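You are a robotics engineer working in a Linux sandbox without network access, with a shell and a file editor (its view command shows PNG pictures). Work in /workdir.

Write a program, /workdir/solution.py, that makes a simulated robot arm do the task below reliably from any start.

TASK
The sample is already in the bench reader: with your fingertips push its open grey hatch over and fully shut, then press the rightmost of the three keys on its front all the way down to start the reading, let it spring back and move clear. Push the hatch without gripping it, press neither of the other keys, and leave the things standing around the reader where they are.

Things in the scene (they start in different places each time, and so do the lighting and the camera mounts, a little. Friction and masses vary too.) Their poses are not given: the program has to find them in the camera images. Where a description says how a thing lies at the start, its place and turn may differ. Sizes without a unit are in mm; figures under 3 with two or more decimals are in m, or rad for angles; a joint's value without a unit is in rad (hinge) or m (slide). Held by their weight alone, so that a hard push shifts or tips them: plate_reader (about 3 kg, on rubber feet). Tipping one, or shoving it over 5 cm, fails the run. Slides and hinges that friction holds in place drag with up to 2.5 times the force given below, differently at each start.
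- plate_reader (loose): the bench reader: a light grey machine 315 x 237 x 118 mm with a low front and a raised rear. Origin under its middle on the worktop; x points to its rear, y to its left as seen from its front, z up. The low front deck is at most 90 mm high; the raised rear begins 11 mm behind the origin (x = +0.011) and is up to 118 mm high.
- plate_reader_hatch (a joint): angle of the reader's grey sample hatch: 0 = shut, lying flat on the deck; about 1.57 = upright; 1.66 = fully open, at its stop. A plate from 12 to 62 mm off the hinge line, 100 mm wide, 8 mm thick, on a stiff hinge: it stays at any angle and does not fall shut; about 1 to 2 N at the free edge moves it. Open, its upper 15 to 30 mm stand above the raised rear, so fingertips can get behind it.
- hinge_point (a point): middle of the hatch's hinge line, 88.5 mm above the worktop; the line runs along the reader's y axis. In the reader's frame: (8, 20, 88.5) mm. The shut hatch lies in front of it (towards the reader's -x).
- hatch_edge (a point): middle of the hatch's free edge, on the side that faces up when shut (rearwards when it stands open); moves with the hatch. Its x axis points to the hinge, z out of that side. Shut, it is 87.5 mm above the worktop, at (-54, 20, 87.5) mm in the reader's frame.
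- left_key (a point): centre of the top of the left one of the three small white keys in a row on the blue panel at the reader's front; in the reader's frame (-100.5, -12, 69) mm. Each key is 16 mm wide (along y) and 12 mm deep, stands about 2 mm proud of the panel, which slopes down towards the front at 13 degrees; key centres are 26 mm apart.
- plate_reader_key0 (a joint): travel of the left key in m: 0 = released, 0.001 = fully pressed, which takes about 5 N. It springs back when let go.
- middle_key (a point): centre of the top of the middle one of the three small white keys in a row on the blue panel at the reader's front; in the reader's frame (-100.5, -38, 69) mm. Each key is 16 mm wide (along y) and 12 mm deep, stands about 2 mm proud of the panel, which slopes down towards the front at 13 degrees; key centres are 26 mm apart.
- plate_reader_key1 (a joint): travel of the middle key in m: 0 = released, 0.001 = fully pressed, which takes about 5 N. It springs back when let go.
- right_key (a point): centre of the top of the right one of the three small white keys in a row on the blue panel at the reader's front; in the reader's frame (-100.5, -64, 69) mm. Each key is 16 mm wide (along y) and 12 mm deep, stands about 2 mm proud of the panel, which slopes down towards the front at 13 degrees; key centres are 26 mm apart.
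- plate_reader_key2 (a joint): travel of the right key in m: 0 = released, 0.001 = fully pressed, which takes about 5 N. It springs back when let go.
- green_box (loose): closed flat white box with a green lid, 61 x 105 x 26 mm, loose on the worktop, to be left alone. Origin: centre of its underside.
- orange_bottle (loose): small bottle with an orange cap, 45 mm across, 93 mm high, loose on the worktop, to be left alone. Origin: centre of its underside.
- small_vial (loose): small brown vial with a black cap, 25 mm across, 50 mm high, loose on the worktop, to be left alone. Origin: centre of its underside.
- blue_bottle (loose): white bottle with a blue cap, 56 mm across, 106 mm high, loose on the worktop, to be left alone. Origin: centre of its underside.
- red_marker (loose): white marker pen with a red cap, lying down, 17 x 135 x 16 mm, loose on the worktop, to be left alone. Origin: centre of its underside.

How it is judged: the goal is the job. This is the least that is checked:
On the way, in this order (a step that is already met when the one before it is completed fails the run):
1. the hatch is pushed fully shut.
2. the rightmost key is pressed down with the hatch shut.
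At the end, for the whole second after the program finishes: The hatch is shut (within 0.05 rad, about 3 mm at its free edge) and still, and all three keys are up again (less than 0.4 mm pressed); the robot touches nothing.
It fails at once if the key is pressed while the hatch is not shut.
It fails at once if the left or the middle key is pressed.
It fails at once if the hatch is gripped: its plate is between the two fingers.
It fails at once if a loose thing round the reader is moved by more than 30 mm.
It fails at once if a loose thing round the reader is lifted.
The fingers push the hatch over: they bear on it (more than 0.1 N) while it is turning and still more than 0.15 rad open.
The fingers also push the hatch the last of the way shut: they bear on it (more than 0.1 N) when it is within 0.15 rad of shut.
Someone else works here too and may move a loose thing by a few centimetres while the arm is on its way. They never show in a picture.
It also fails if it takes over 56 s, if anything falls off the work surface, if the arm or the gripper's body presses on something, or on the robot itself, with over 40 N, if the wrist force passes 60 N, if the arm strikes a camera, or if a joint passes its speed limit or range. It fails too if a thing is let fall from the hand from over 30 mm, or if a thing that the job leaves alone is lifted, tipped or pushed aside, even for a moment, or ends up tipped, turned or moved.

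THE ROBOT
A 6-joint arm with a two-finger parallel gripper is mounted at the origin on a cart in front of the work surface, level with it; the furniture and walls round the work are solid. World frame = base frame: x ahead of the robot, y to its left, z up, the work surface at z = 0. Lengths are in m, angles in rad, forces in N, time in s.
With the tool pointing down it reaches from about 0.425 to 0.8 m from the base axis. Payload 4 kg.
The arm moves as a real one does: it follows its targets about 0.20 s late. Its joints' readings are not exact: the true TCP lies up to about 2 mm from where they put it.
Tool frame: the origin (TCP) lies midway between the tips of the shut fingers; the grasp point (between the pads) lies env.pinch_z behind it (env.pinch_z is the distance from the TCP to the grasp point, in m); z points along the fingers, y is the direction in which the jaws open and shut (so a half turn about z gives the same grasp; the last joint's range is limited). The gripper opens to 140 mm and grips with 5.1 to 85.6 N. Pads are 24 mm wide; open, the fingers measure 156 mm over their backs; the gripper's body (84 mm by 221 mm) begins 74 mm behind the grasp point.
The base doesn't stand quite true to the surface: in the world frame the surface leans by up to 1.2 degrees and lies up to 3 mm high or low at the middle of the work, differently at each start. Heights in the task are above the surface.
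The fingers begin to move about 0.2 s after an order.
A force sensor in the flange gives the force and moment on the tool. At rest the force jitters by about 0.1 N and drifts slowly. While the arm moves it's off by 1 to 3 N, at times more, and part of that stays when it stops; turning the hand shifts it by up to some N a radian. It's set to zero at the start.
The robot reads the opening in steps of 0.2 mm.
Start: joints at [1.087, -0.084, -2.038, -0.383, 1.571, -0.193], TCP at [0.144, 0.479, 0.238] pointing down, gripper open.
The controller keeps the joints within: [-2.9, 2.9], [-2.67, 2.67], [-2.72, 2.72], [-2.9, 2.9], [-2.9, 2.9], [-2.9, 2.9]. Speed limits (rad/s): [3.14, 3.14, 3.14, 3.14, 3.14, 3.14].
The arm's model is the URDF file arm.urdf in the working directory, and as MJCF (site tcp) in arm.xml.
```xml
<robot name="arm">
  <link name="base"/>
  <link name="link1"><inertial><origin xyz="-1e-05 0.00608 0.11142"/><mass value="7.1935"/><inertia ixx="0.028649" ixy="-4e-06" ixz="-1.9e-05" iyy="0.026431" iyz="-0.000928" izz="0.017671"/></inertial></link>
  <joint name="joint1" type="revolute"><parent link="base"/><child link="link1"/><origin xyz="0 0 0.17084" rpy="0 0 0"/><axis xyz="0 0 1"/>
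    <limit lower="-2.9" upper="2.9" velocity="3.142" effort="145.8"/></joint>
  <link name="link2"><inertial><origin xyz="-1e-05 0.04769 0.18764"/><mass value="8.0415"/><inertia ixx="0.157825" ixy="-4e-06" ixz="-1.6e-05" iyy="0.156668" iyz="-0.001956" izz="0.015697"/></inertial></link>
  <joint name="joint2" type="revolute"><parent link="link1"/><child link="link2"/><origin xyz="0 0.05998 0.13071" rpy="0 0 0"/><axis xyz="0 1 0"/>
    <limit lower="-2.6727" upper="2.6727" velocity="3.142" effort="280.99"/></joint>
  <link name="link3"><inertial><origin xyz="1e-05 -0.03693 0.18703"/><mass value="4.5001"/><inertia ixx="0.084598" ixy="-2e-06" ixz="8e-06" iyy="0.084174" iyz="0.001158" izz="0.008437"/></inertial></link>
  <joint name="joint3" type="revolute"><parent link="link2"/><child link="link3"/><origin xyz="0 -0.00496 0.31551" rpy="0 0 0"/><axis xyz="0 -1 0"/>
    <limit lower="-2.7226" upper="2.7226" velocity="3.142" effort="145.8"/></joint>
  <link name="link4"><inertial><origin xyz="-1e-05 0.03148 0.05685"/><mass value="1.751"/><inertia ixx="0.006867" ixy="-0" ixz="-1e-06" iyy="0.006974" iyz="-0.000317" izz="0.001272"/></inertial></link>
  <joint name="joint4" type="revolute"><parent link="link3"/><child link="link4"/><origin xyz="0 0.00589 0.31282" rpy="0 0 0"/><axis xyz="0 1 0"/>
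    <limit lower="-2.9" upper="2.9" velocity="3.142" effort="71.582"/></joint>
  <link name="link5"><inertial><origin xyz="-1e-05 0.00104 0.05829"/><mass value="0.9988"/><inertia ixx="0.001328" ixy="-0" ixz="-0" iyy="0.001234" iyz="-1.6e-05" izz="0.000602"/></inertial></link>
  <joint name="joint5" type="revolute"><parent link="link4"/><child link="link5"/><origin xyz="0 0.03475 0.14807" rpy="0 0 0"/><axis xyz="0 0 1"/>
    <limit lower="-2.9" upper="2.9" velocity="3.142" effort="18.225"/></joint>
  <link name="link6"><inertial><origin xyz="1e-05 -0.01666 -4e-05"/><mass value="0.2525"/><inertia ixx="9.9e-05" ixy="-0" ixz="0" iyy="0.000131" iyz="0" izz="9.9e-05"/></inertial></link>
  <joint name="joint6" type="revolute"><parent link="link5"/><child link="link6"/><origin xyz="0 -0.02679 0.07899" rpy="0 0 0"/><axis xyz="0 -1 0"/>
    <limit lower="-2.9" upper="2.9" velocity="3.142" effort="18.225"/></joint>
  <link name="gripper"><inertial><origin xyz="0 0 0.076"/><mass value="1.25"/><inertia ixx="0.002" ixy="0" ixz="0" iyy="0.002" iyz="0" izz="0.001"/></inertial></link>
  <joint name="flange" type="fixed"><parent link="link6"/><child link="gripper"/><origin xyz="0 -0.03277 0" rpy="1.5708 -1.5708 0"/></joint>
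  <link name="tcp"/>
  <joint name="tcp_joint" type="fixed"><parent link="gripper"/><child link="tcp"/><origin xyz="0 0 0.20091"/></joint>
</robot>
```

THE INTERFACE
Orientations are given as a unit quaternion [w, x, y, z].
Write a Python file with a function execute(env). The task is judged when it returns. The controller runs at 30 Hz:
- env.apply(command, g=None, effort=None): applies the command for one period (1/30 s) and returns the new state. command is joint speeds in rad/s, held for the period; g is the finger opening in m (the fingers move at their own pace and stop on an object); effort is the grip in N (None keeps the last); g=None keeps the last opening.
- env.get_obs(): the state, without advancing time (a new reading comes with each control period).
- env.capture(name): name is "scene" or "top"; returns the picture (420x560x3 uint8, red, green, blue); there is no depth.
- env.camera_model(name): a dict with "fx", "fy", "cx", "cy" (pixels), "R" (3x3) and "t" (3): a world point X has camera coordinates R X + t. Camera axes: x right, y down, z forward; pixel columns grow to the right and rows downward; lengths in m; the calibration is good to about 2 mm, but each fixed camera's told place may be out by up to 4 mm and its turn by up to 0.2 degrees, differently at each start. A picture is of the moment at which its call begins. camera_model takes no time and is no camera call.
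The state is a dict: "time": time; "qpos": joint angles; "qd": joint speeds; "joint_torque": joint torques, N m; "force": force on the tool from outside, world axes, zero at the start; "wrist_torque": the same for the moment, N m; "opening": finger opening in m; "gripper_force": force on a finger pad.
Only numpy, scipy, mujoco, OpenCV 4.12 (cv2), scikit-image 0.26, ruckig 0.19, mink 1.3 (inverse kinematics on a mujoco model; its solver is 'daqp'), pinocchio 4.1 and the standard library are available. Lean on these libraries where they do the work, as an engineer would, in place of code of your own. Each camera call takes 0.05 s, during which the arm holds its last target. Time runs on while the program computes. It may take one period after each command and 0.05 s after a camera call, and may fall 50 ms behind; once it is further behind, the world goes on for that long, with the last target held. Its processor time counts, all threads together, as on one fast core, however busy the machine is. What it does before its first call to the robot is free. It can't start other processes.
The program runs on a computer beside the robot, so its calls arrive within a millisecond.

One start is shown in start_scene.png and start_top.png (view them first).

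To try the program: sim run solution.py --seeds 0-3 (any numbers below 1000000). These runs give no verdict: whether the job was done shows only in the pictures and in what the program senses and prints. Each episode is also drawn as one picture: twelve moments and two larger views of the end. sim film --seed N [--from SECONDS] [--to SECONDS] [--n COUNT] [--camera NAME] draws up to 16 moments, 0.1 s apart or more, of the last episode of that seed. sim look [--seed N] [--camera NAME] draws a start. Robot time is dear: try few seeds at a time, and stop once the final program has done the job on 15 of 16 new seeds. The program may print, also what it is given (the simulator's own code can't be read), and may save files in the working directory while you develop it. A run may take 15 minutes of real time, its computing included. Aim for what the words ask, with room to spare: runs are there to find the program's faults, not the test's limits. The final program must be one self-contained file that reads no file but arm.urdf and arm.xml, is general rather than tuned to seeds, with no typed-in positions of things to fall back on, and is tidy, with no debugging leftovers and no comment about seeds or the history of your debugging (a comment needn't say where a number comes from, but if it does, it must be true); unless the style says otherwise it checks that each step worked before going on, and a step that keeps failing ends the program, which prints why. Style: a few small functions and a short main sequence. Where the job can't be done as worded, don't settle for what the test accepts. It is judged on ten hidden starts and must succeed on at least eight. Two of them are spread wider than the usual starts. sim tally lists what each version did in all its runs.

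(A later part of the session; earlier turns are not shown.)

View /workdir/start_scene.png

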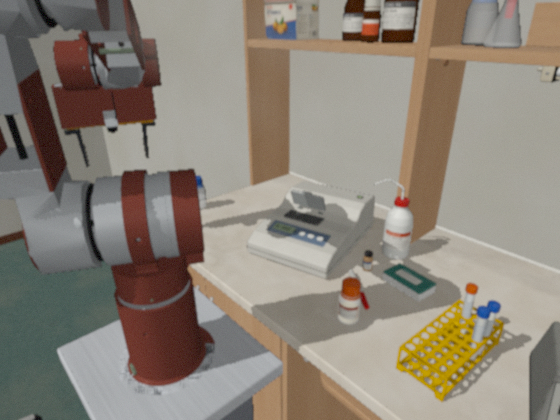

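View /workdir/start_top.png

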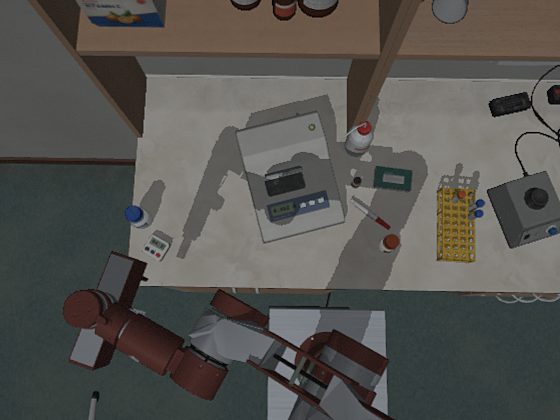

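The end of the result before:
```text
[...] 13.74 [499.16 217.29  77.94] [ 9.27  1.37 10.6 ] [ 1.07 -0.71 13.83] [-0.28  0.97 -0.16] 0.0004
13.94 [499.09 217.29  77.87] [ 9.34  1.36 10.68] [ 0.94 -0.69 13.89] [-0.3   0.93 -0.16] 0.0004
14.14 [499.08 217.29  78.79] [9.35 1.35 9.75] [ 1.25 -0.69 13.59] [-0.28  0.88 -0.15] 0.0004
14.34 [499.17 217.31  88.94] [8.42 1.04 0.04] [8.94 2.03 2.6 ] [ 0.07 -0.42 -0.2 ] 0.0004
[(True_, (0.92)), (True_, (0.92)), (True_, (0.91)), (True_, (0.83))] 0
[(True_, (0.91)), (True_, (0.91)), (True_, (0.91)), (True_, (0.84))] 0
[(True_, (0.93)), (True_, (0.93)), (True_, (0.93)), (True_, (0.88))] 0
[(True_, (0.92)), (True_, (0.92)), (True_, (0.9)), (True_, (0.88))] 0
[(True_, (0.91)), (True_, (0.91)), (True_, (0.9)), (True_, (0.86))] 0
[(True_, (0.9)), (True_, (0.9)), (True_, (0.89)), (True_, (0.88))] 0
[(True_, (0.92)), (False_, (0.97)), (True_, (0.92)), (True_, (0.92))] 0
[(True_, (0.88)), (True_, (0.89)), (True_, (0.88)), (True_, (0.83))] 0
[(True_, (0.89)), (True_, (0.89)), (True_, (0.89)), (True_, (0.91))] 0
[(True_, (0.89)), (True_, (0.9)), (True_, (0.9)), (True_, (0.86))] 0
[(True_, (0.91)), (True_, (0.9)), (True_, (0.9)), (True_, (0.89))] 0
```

```bash
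cd /workdir; sed -i 's/reach=0.020/reach=0.025/' solution.py; cat solution.py; sim run solution.py --seeds 100-107
```

```text
"""Push the bench reader's hatch shut with closed fingertips, then press its right key.

The reader is found from its blue panel in both cameras. The shut fingers go down behind the
hatch, sweep it over along an arc about the hinge and press it home by force. The key is pressed
by force too, and counts as pressed only if its springy travel is felt.
"""
from collections import namedtuple

import cv2
import mink
import mujoco
import numpy as np
from ruckig import InputParameter, Ruckig, Trajectory
from scipy.optimize import least_squares
from scipy.spatial.transform import Rotation

DT = 1 / 30
UP = np.array([0.0, 0.0, 1.0])

# The reader, in its own frame. A pose is (x, y, z, yaw) in the world.
SLOPE = np.radians(13)
KEYS = np.array([[-0.1005, y, 0.069] for y in (-0.012, -0.038, -0.064)])
KEY_TRAVEL = 0.001
PANEL = (-0.124, -0.077, -0.0845, 0.0845)   # x range, y range
DISPLAY = (-0.1105, -0.085, 0.0135, 0.075)
HINGE = np.array([0.008, 0.020, 0.0885])
SHUT_HATCH_HEIGHT = 0.0875

TIP_HALF_DEPTH = 0.008   # of the shut fingertips, along the jaws' direction
HOVER_HEIGHT = 0.180     # clears the upright hatch
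PUSH_RADIUS = 0.050      # from the hinge to the fingertips' leading edge
HATCH_FORCE = 14.0
KEY_FORCE = 10.0
BUMP_FORCE = 18.0
MAX_ELBOW = 2.66
MIN_MATCH = 0.75         # correlation of a picture with the panel's pattern

View = namedtuple("View", "blueness hidden cam")


class StepFailed(Exception):
    pass


# ---------------------------------------------------------------- seeing

def to_world(pose, points):
    return points @ Rotation.from_euler("z", pose[3]).as_matrix().T + pose[:3]


def look(env, name):
    """A picture as blueness regardless of brightness, with a mask of the red arm."""
    red, green, blue = cv2.split(cv2.GaussianBlur(env.capture(name).astype("f4"), (0, 0), 0.6))
    blueness = (blue - (red + green) / 2) / (red + green + blue + 10)
    hidden = cv2.dilate((red > 1.3 * green).astype("f4"), np.ones((5, 5)))
    return View(blueness, hidden, env.camera_model(name))


def sample(image, cam, points):
    """The image's values at a grid of world points."""
    p = points @ cam["R"].T + cam["t"]
    u = cam["fx"] * p[..., 0] / p[..., 2] + cam["cx"]
    v = cam["fy"] * p[..., 1] / p[..., 2] + cam["cy"]
    return cv2.remap(image, u.astype("f4"), v.astype("f4"), cv2.INTER_CUBIC,
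                     borderMode=cv2.BORDER_REPLICATE)


def panel_pattern(x, y):
    """Expected blueness of the reader's front: the panel, less its display and keys."""
    def box(x0, x1, y0, y1):
        depth = np.minimum(np.minimum(x - x0, x1 - x), np.minimum(y - y0, y1 - y))
        return 0.5 + 0.5 * np.tanh(depth / 0.0025)
    keys = sum(box(kx - 0.006, kx + 0.006, ky - 0.008, ky + 0.008) for kx, ky, _ in KEYS)
    return box(*PANEL) - 1.5 * box(*DISPLAY) - 0.8 * keys


def search_panel(view):
    """Rough pose of the reader, by template matching on a plan view at key height."""
    step, half = 0.003, 33
    x, y = np.mgrid[0.15:0.85:step, -0.5:0.7:step]
    plan = sample(view.blueness, view.cam, np.dstack([x, y, np.full_like(x, KEYS[0, 2])]))
    dx, dy = np.mgrid[-half:half + 1, -half:half + 1] * step
    found = []
    for yaw in np.radians(np.arange(-90, 121, 5)):
        c, s = np.cos(yaw), np.sin(yaw)
        template = panel_pattern(c * dx + s * dy + KEYS[0, 0], c * dy - s * dx).astype("f4")
        _, score, _, (j, i) = cv2.minMaxLoc(cv2.matchTemplate(plan, template, cv2.TM_CCOEFF_NORMED))
        at = i + half, j + half
        found.append((score, x[at] - c * KEYS[0, 0], y[at] - s * KEYS[0, 0], 0.0, yaw))
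    return np.array(max(found)[1:])


def fit_panel(view, guess):
    """Refine x, y and yaw in one view. Returns the pose and the correlation with the pattern."""
    x, y = np.mgrid[-0.132:-0.069:0.0015, -0.095:0.096:0.0015]
    grid = np.dstack([x, y, KEYS[0, 2] - 0.001 + (x - KEYS[0, 0]) * np.tan(SLOPE)])
    visible = sample(view.hidden, view.cam, to_world(guess, grid)) < 0.5
    if visible.mean() < 0.5:
        return guess, 0.0

    def unit(a):
        a = a[visible] - a[visible].mean()
        return a / (np.linalg.norm(a) + 1e-9)

    def misfit(v):
        points = to_world(np.insert(v, 2, guess[2]), grid)
        return unit(sample(view.blueness, view.cam, points)) - expected

    def jacobian(v):
        return np.array([(misfit(v + d) - misfit(v - d)) / (2 * d.sum())
                         for d in np.diag([5e-4, 5e-4, 5e-3])]).T

    expected = unit(panel_pattern(x, y))
    fit = least_squares(misfit, np.delete(guess, 2), jacobian, x_scale=[1, 1, 10], max_nfev=25)
    return np.insert(fit.x, 2, guess[2]), 1 - fit.cost


def triangulate(sightings):
    """The left key's place: near each (camera, point) line of sight and near its nominal height."""
    rows, values = [0.7 * UP], [0.7 * KEYS[0, 2]]
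    for cam, point in sightings:
        ray = point + cam["R"].T @ cam["t"]
        across = np.eye(3) - np.outer(ray, ray) / (ray @ ray)
        rows.extend(across)
        values.extend(across @ point)
    return np.linalg.lstsq(rows, values, rcond=None)[0]


def same_place(a, b):
    return np.linalg.norm(to_world(a, KEYS) - to_world(b, KEYS), axis=1).max() < 0.003


class Reader:
    """Where the reader stands."""

    def __init__(self, env):
        self.env = env
        self.locate()

    def locate(self):
        """Needs the arm out of the top camera's way."""
        for _ in range(3):
            top, scene = look(self.env, "top"), look(self.env, "scene")
            pose, match = fit_panel(top, search_panel(top))
            if match > MIN_MATCH:
                break
        else:
            raise StepFailed("the top camera does not show the reader's panel")
        key = to_world(pose, KEYS[0])
        sightings = [(top.cam, key)]
        self.scene_pose, match = fit_panel(scene, pose)
        if match > MIN_MATCH:
            sightings.append((scene.cam, to_world(self.scene_pose, KEYS[0])))
        self.pose = pose + np.append(triangulate(sightings) - key, 0)

    def seen_in_place(self):
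        """Whether the scene camera, which sees under the hand, shows it where it was."""
        pose, match = fit_panel(look(self.env, "scene"), self.scene_pose)
        return match > MIN_MATCH and same_place(pose, self.scene_pose)


# ---------------------------------------------------------------- moving

def profile(start, goal, speed, acceleration):
    """A jerk-limited move from rest to rest, sampled once a period."""
    n = len(start)
    move, path = InputParameter(n), Trajectory(n)
    move.current_position, move.target_position = list(start), list(goal)
    move.max_velocity, move.max_acceleration = [speed] * n, [acceleration] * n
    move.max_jerk = [8 * acceleration] * n
    Ruckig(n).calculate(move, path)
    return [np.array(path.at_time(min(t, path.duration))[0])
            for t in np.arange(DT, path.duration + DT, DT)]


class Arm:
    """Keeps the joint target and streams it to the robot, with the fingers shut."""

    def __init__(self, env):
        self.env = env
        self.kin = mink.Configuration(mujoco.MjModel.from_xml_path("arm.xml"))
        self.task = mink.FrameTask("tcp", "site", position_cost=1.0, orientation_cost=0.3)
        self.obs = env.get_obs()
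        self.home = self.target = np.array(self.obs["qpos"])
        self.rest_force = np.array(self.obs["force"])

    def tcp(self, q):
        self.kin.update(q)
        frame = self.kin.get_transform_frame_to_world("tcp", "site")
        return frame.translation(), frame.rotation().as_matrix()

    def solve(self, position, rotation, guess):
        self.kin.update(guess)
        self.task.set_target(mink.SE3.from_rotation_and_translation(
            mink.SO3.from_matrix(rotation), position))
        for _ in range(40):
            if np.linalg.norm(self.task.compute_error(self.kin)) < 1e-5:
                return self.kin.q
            step = mink.solve_ik(self.kin, [self.task], 1.0, "daqp", damping=1e-6)
            self.kin.integrate_inplace(step, 0.3 / max(np.abs(step).max(), 0.3))
        raise StepFailed(f"the arm cannot reach {np.round(position, 3)}")

    def solve_afresh(self, position, rotation):
        """Joints for a far-off goal, with the last joint well inside its range."""
        guess = np.r_[np.arctan2(position[1], position[0]), self.home[1:5], np.pi / 2]
        return self.solve(position, rotation, guess)

    def step(self, q):
        self.obs = self.env.apply((q - self.target) / DT, g=0.0, effort=40)
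        self.target = q

    def settle(self):
        """Come to rest in free air; cancel the joints' following error and zero the force."""
        states = []
        for _ in range(20):
            self.step(self.target)
            states.append(self.obs)
        self.target = np.mean([s["qpos"] for s in states[-3:]], axis=0)
        self.rest_force = np.mean([s["force"] for s in states[-6:]], axis=0)

    def move_joints(self, goal):
        for q in profile(self.target, goal, 1.4, 2.5):
            self.step(q)
        self.settle()

    def follow(self, points, speed, max_force=BUMP_FORCE):
        """Move the TCP through the points without turning the hand; stop on a bump."""
        start, rotation = self.tcp(self.target)
        points = np.vstack([start, points])
        along = np.r_[0, np.cumsum(np.linalg.norm(np.diff(points, axis=0), axis=1))]
        for (s,) in profile([0.0], [along[-1]], speed, 0.3):
            position = np.array([np.interp(s, along, column) for column in points.T])
            self.step(self.solve(position, rotation, self.target))
            if np.linalg.norm(self.obs["force"] - self.rest_force) > max_force:
                self.step(np.array(self.obs["qpos"]))
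                raise StepFailed("the fingers bumped into something")

    def rise_to(self, height):
        position = self.tcp(self.target)[0]
        if height > position[2] + 0.001:
            self.follow(np.append(position[:2], height), 0.12, max_force=np.inf)

    def press(self, force, reach):
        """Go down until the fingers stand still under the force. Returns heights and forces."""
        position, rotation = self.tcp(self.target)
        lowest = position[2] - reach
        heights, forces = [], []
        while position[2] > lowest and len(forces) * DT < 15:
            felt = self.obs["force"] - self.rest_force
            heights.append(self.tcp(self.obs["qpos"])[0][2])
            forces.append(felt[2])
            if len(forces) > 12 and min(forces[-12:]) > force - 1.5 and np.ptp(heights[-12:]) < 1e-4:
                return np.array(heights), np.array(forces)
            excess = felt - force * UP
            # Give way to sideways forces above the sensor's error, so as not to shove the reader.
            excess[:2] -= np.clip(excess[:2], -4.0, 4.0)
            position = position + np.clip(0.0003 * excess, -0.004, 0.004) * DT
            self.step(self.solve(position, rotation, self.target))
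        raise StepFailed("the fingers found nothing firm to press on")


# ---------------------------------------------------------------- the job

def hand_rotation(pose, tilt):
    """Fingers down and tilted towards the panel's normal, jaws along the reader's x axis."""
    down = np.array([[0.0, -1, 0], [-1, 0, 0], [0, 0, -1]])
    return Rotation.from_euler("ZY", [pose[3], -tilt]).as_matrix() @ down


def choose_tilt(arm, pose):
    """Tilting lays the fingertips flatter on the key, as far as the folded elbow allows."""
    for tilt in np.radians([9, 7, 5, 3]):
        try:
            q = arm.solve_afresh(to_world(pose, KEYS[2]), hand_rotation(pose, tilt))
        except StepFailed:
            continue
        if abs(q[2]) < MAX_ELBOW:
            return tilt
    return 0.0


def approach(arm, reader, spot):
    """Bring the TCP down to spot(tilt), in the reader's frame, even if the reader gets moved."""
    confirmed = False
    for _ in range(4):
        pose = reader.pose
        tilt = choose_tilt(arm, pose)
        above = to_world(pose, np.append(spot(tilt)[:2], HOVER_HEIGHT))
        arm.move_joints(arm.solve_afresh(above, hand_rotation(pose, tilt)))
        if confirmed or reader.seen_in_place():
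            arm.follow(to_world(pose, spot(tilt)), 0.08)
            arm.settle()
            if confirmed or reader.seen_in_place():
                return tilt
        print("The reader has moved or is hidden; backing off for another look.")
        arm.rise_to(above[2])
        arm.move_joints(arm.home)
        reader.locate()
        confirmed = same_place(pose, reader.pose)
    raise StepFailed("the reader keeps moving")


def hatch_arc(tilt):
    """TCP path that takes the fingertips' leading edge round the hinge, to just above shut."""
    angles = np.linspace(1.05, 0.16, 16)
    edge = HINGE + PUSH_RADIUS * np.c_[-np.cos(angles), 0 * angles, np.sin(angles)]
    return edge + TIP_HALF_DEPTH * np.array([np.cos(tilt), 0, np.sin(tilt)])


def shut_hatch(arm, reader, _attempt):
    tilt = approach(arm, reader, lambda tilt: np.append([0.040, HINGE[1]], hatch_arc(tilt)[0, 2]))
    arm.follow(to_world(reader.pose, hatch_arc(tilt)), 0.03)
    heights, _ = arm.press(HATCH_FORCE, reach=0.025)
    error = heights[-1] - TIP_HALF_DEPTH * np.sin(tilt) - reader.pose[2] - SHUT_HATCH_HEIGHT
    if abs(error) > 0.007:
        raise StepFailed(f"the fingers stopped {error * 1e3:+.1f} mm from the shut hatch's height")
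    print(f"Hatch shut: firm stop {error * 1e3:+.1f} mm from the expected height.")


def press_key(arm, reader, attempt):
    def spot(tilt):
        # The fingertips' rear edge goes behind the key's centre by half of what the sloping
        # panel allows; they overhang the key on the right, away from the middle key.
        rearwards = 0.5 * KEY_TRAVEL / np.tan(SLOPE - tilt) - TIP_HALF_DEPTH
        nudge = [(0, 0, 0), (-0.005, 0.002, 0), (0.005, 0.002, 0)][attempt]
        return KEYS[2] + [rearwards, -0.006, 0.010] + nudge

    approach(arm, reader, spot)
    heights, forces = arm.press(KEY_FORCE, reach=0.025)
    touch = np.flatnonzero(forces < np.median(forces[:20]) + 1.0)[-1]
    travel = heights[touch] - heights[-1]
    if travel < 0.7 * KEY_TRAVEL:
        raise StepFailed(f"the key gave way by only {travel * 1e3:.2f} mm")
    print(f"Key pressed: it gave way by {travel * 1e3:.2f} mm, then held {forces[-1]:.1f} N.")


def carry_out(step, arm, reader, attempts):
    """Try a step until it works, lifting the fingers clear after each try."""
    for attempt in range(attempts):
        try:
            return step(arm, reader, attempt)
        except StepFailed as failure:
            print(f"{step.__name__}, try {attempt + 1}: {failure}")
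        finally:
            arm.rise_to(reader.pose[2] + HOVER_HEIGHT)
    raise StepFailed(f"{step.__name__} failed {attempts} times")


def execute(env):
    arm = Arm(env)
    try:
        reader = Reader(env)
        carry_out(shut_hatch, arm, reader, attempts=2)
        carry_out(press_key, arm, reader, attempts=3)
    except StepFailed as failure:
        print(f"Stopped: {failure}")
    arm.settle()
seed 100: ran (28.71 s, 0.11 s of it while the program computed)
  peaks (forces smoothed over 0.04 s; joint_speed as a share of its limit): {'wrist_N': 16.47, 'joint_speed': 0.45}
  printed:
    Hatch shut: firm stop -3.4 mm from the expected height.
    Key pressed: it gave way by 1.15 mm, then held 10.1 N.
seed 101: ran (26.64 s, 0.11 s of it while the program computed)
  peaks (forces smoothed over 0.04 s; joint_speed as a share of its limit): {'wrist_N': 16.26, 'joint_speed': 0.44}
  printed:
    Hatch shut: firm stop -0.4 mm from the expected height.
    Key pressed: it gave way by 1.38 mm, then held 10.3 N.
seed 102: ran (26.0 s, 0.1 s of it while the program computed)
  peaks (forces smoothed over 0.04 s; joint_speed as a share of its limit): {'wrist_N': 15.56, 'joint_speed': 0.45}
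  printed:
    Hatch shut: firm stop +2.1 mm from the expected height.
    Key pressed: it gave way by 1.31 mm, then held 10.3 N.
seed 103: ran (23.31 s, 0.11 s of it while the program computed)
  peaks (forces smoothed over 0.04 s; joint_speed as a share of its limit): {'wrist_N': 16.62, 'joint_speed': 0.44}
  printed:
    Hatch shut: firm stop +4.1 mm from the expected height.
    Key pressed: it gave way by 1.43 mm, then held 10.4 N.
seed 104: ran (25.96 s, 0.09 s of it while the program computed)
  peaks (forces smoothed over 0.04 s; joint_speed as a share of its limit): {'wrist_N': 16.25, 'joint_speed': 0.45}
  printed:
    Hatch shut: firm stop +1.9 mm from the expected height.
    Key pressed: it gave way by 1.15 mm, then held 10.7 N.
seed 105: ran (25.83 s, 0.1 s of it while the program computed)
  peaks (forces smoothed over 0.04 s; joint_speed as a share of its limit): {'wrist_N': 15.3, 'joint_speed': 0.44}
  printed:
    Hatch shut: firm stop +1.2 mm from the expected height.
    Key pressed: it gave way by 1.15 mm, then held 9.7 N.
seed 106: ran (28.14 s, 0.11 s of it while the program computed)
  peaks (forces smoothed over 0.04 s; joint_speed as a share of its limit): {'wrist_N': 16.11, 'joint_speed': 0.44}
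  printed:
    Hatch shut: firm stop -1.8 mm from the expected height.
    Key pressed: it gave way by 1.24 mm, then held 10.1 N.
seed 107: ran (26.37 s, 0.1 s of it while the program computed)
  peaks (forces smoothed over 0.04 s; joint_speed as a share of its limit): {'wrist_N': 16.23, 'joint_speed': 0.44}
  printed:
    Hatch shut: firm stop +0.0 mm from the expected height.
    Key pressed: it gave way by 1.25 mm, then held 9.6 N.
seed 100 drawn, picture: /workdir/pics/film_34_100.png
seed 101 drawn, picture: /workdir/pics/film_34_101.png
seed 102 drawn, picture: /workdir/pics/film_34_102.png
seed 103 drawn, picture: /workdir/pics/film_34_103.png
seed 104 drawn, picture: /workdir/pics/film_34_104.png
seed 105 drawn, picture: /workdir/pics/film_34_105.png
seed 106 drawn, picture: /workdir/pics/film_34_106.png
seed 107 drawn, picture: /workdir/pics/film_34_107.png
8 run
```

```bash
cd /workdir; sim run solution.py --seeds 108-115 | grep -v drawn; python3 - <<'E'
import cv2,glob,numpy as np
T=[]
for s in range(100,116):
    im=cv2.imread(glob.glob(f'pics/film_*_{s}.png')[0])
    a=cv2.resize(im[40:180,90:290],(300,210)); 
    b=im[830:1040,790:1090]; c=im[790:1000,130:430]
    t=np.hstack([a,b,c]); cv2.putText(t,str(s),(5,20),0,.7,(0,255,255),2);T.append(t)
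cv2.imwrite('o.png',np.vstack([np.hstack(T[i:i+2]) for i in range(0,16,2)]))
E
sim tally
```

View /workdir/o.png

```text
seed 108: ran (24.97 s, 0.11 s of it while the program computed)
  peaks (forces smoothed over 0.04 s; joint_speed as a share of its limit): {'wrist_N': 17.18, 'joint_speed': 0.44}
  printed:
    Hatch shut: firm stop +3.0 mm from the expected height.
    Key pressed: it gave way by 1.31 mm, then held 10.4 N.
seed 109: ran (27.3 s, 0.1 s of it while the program computed)
  peaks (forces smoothed over 0.04 s; joint_speed as a share of its limit): {'wrist_N': 15.65, 'joint_speed': 0.44}
  printed:
    Hatch shut: firm stop -1.8 mm from the expected height.
    Key pressed: it gave way by 1.21 mm, then held 9.5 N.
seed 110: ran (26.34 s, 0.11 s of it while the program computed)
  peaks (forces smoothed over 0.04 s; joint_speed as a share of its limit): {'wrist_N': 16.25, 'joint_speed': 0.44}
  printed:
    Hatch shut: firm stop +1.0 mm from the expected height.
    Key pressed: it gave way by 1.30 mm, then held 10.7 N.
seed 111: ran (27.14 s, 0.11 s of it while the program computed)
  peaks (forces smoothed over 0.04 s; joint_speed as a share of its limit): {'wrist_N': 16.01, 'joint_speed': 0.44}
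  printed:
    Hatch shut: firm stop -1.3 mm from the expected height.
    Key pressed: it gave way by 1.24 mm, then held 10.8 N.
seed 112: ran (26.47 s, 0.1 s of it while the program computed)
  peaks (forces smoothed over 0.04 s; joint_speed as a share of its limit): {'wrist_N': 15.77, 'joint_speed': 0.45}
  printed:
    Hatch shut: firm stop +0.5 mm from the expected height.
    Key pressed: it gave way by 1.17 mm, then held 10.3 N.
seed 113: ran (26.46 s, 0.09 s of it while the program computed)
  peaks (forces smoothed over 0.04 s; joint_speed as a share of its limit): {'wrist_N': 15.27, 'joint_speed': 0.44}
  printed:
    Hatch shut: firm stop +1.3 mm from the expected height.
    Key pressed: it gave way by 1.27 mm, then held 9.7 N.
seed 114: ran (29.72 s, 0.08 s of it while the program computed)
  peaks (forces smoothed over 0.04 s; joint_speed as a share of its limit): {'wrist_N': 15.75, 'joint_speed': 0.44}
  printed:
    Hatch shut: firm stop -4.9 mm from the expected height.
    Key pressed: it gave way by 1.26 mm, then held 10.0 N.
seed 115: ran (26.68 s, 0.08 s of it while the program computed)
  peaks (forces smoothed over 0.04 s; joint_speed as a share of its limit): {'wrist_N': 16.62, 'joint_speed': 0.44}
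  printed:
    Hatch shut: firm stop -0.9 mm from the expected height.
    Key pressed: it gave way by 1.27 mm, then held 10.2 N.
8 run
version 1, grab.py: 2 runs, on seeds 0-1; peak wrist force 0 N, highest fall 0 mm, largest shift of a thing to be left alone 0 mm
version 2, grab.py: 8 runs, on seeds 2-9; peak wrist force 0 N, highest fall 0 mm, largest shift of a thing to be left alone 0 mm
version 3, dev.py: 1 runs, on seeds 0; peak wrist force 16 N, highest fall 0 mm, largest shift of a thing to be left alone 0 mm
version 4, dev.py: 4 runs, on seeds 1-4; peak wrist force 21 N, highest fall 0 mm, largest shift of a thing to be left alone 0 mm
version 5, dev.py: 6 runs, on seeds 4-9; peak wrist force 15 N, highest fall 0 mm, largest shift of a thing to be left alone 0 mm
version 6, dev_inject.py: 1 runs, on seeds 10; peak wrist force 15 N, highest fall 0 mm, largest shift of a thing to be left alone 0 mm
version 7, dev.py: 4 runs, on seeds 11-14; peak wrist force 16 N, highest fall 0 mm, largest shift of a thing to be left alone 0 mm
version 8, solution.py as it stands: 16 runs, on seeds 100-115; peak wrist force 17 N, highest fall 0 mm, largest shift of a thing to be left alone 0 mm
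```

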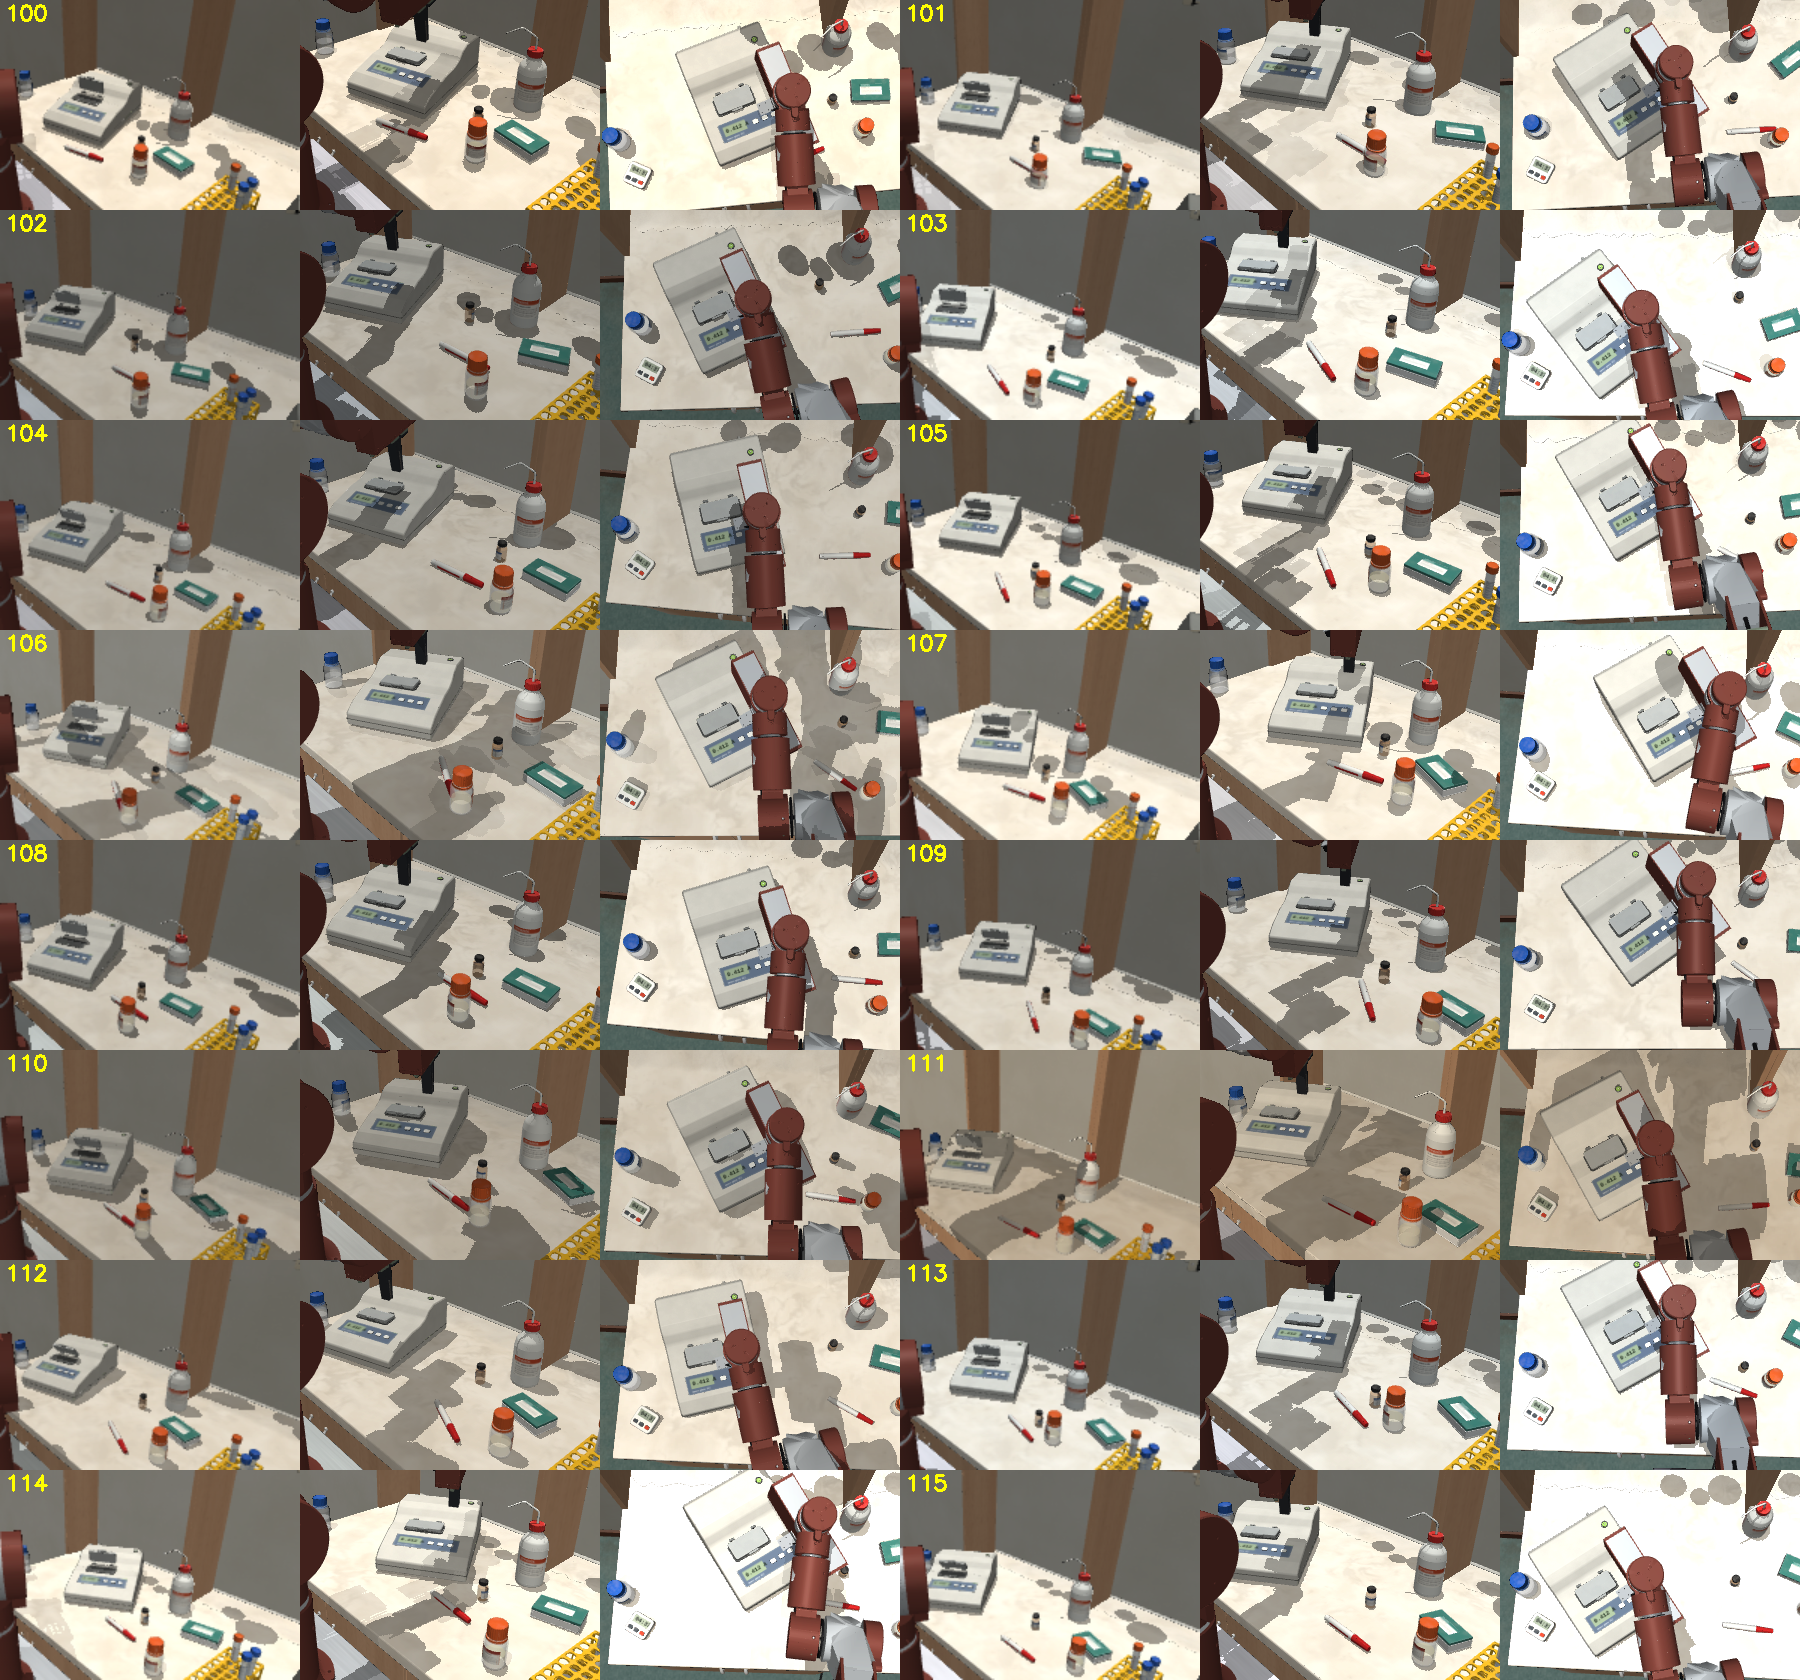

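```bash
cd /workdir; for c in top scene; do f=$(sim look --seed 111 --camera $c | awk '{print $2}'); python3 -c "
import cv2,numpy as np
b=cv2.GaussianBlur(cv2.imread('$f').astype('f4'),(0,0),.6);r=b[...,2]/(b[...,1]+1e-3)
r=r[170:240,220:300] if '$c'=='top' else r[190:230,215:280]
print('$c',np.percentile(r,[50,90,99]))"; done; rm -f dev.py dev_inject.py o.png
```

```text
top [1.02141178 1.04873545 1.05524925]
scene [1.03008974 1.03890451 1.04805707]
```

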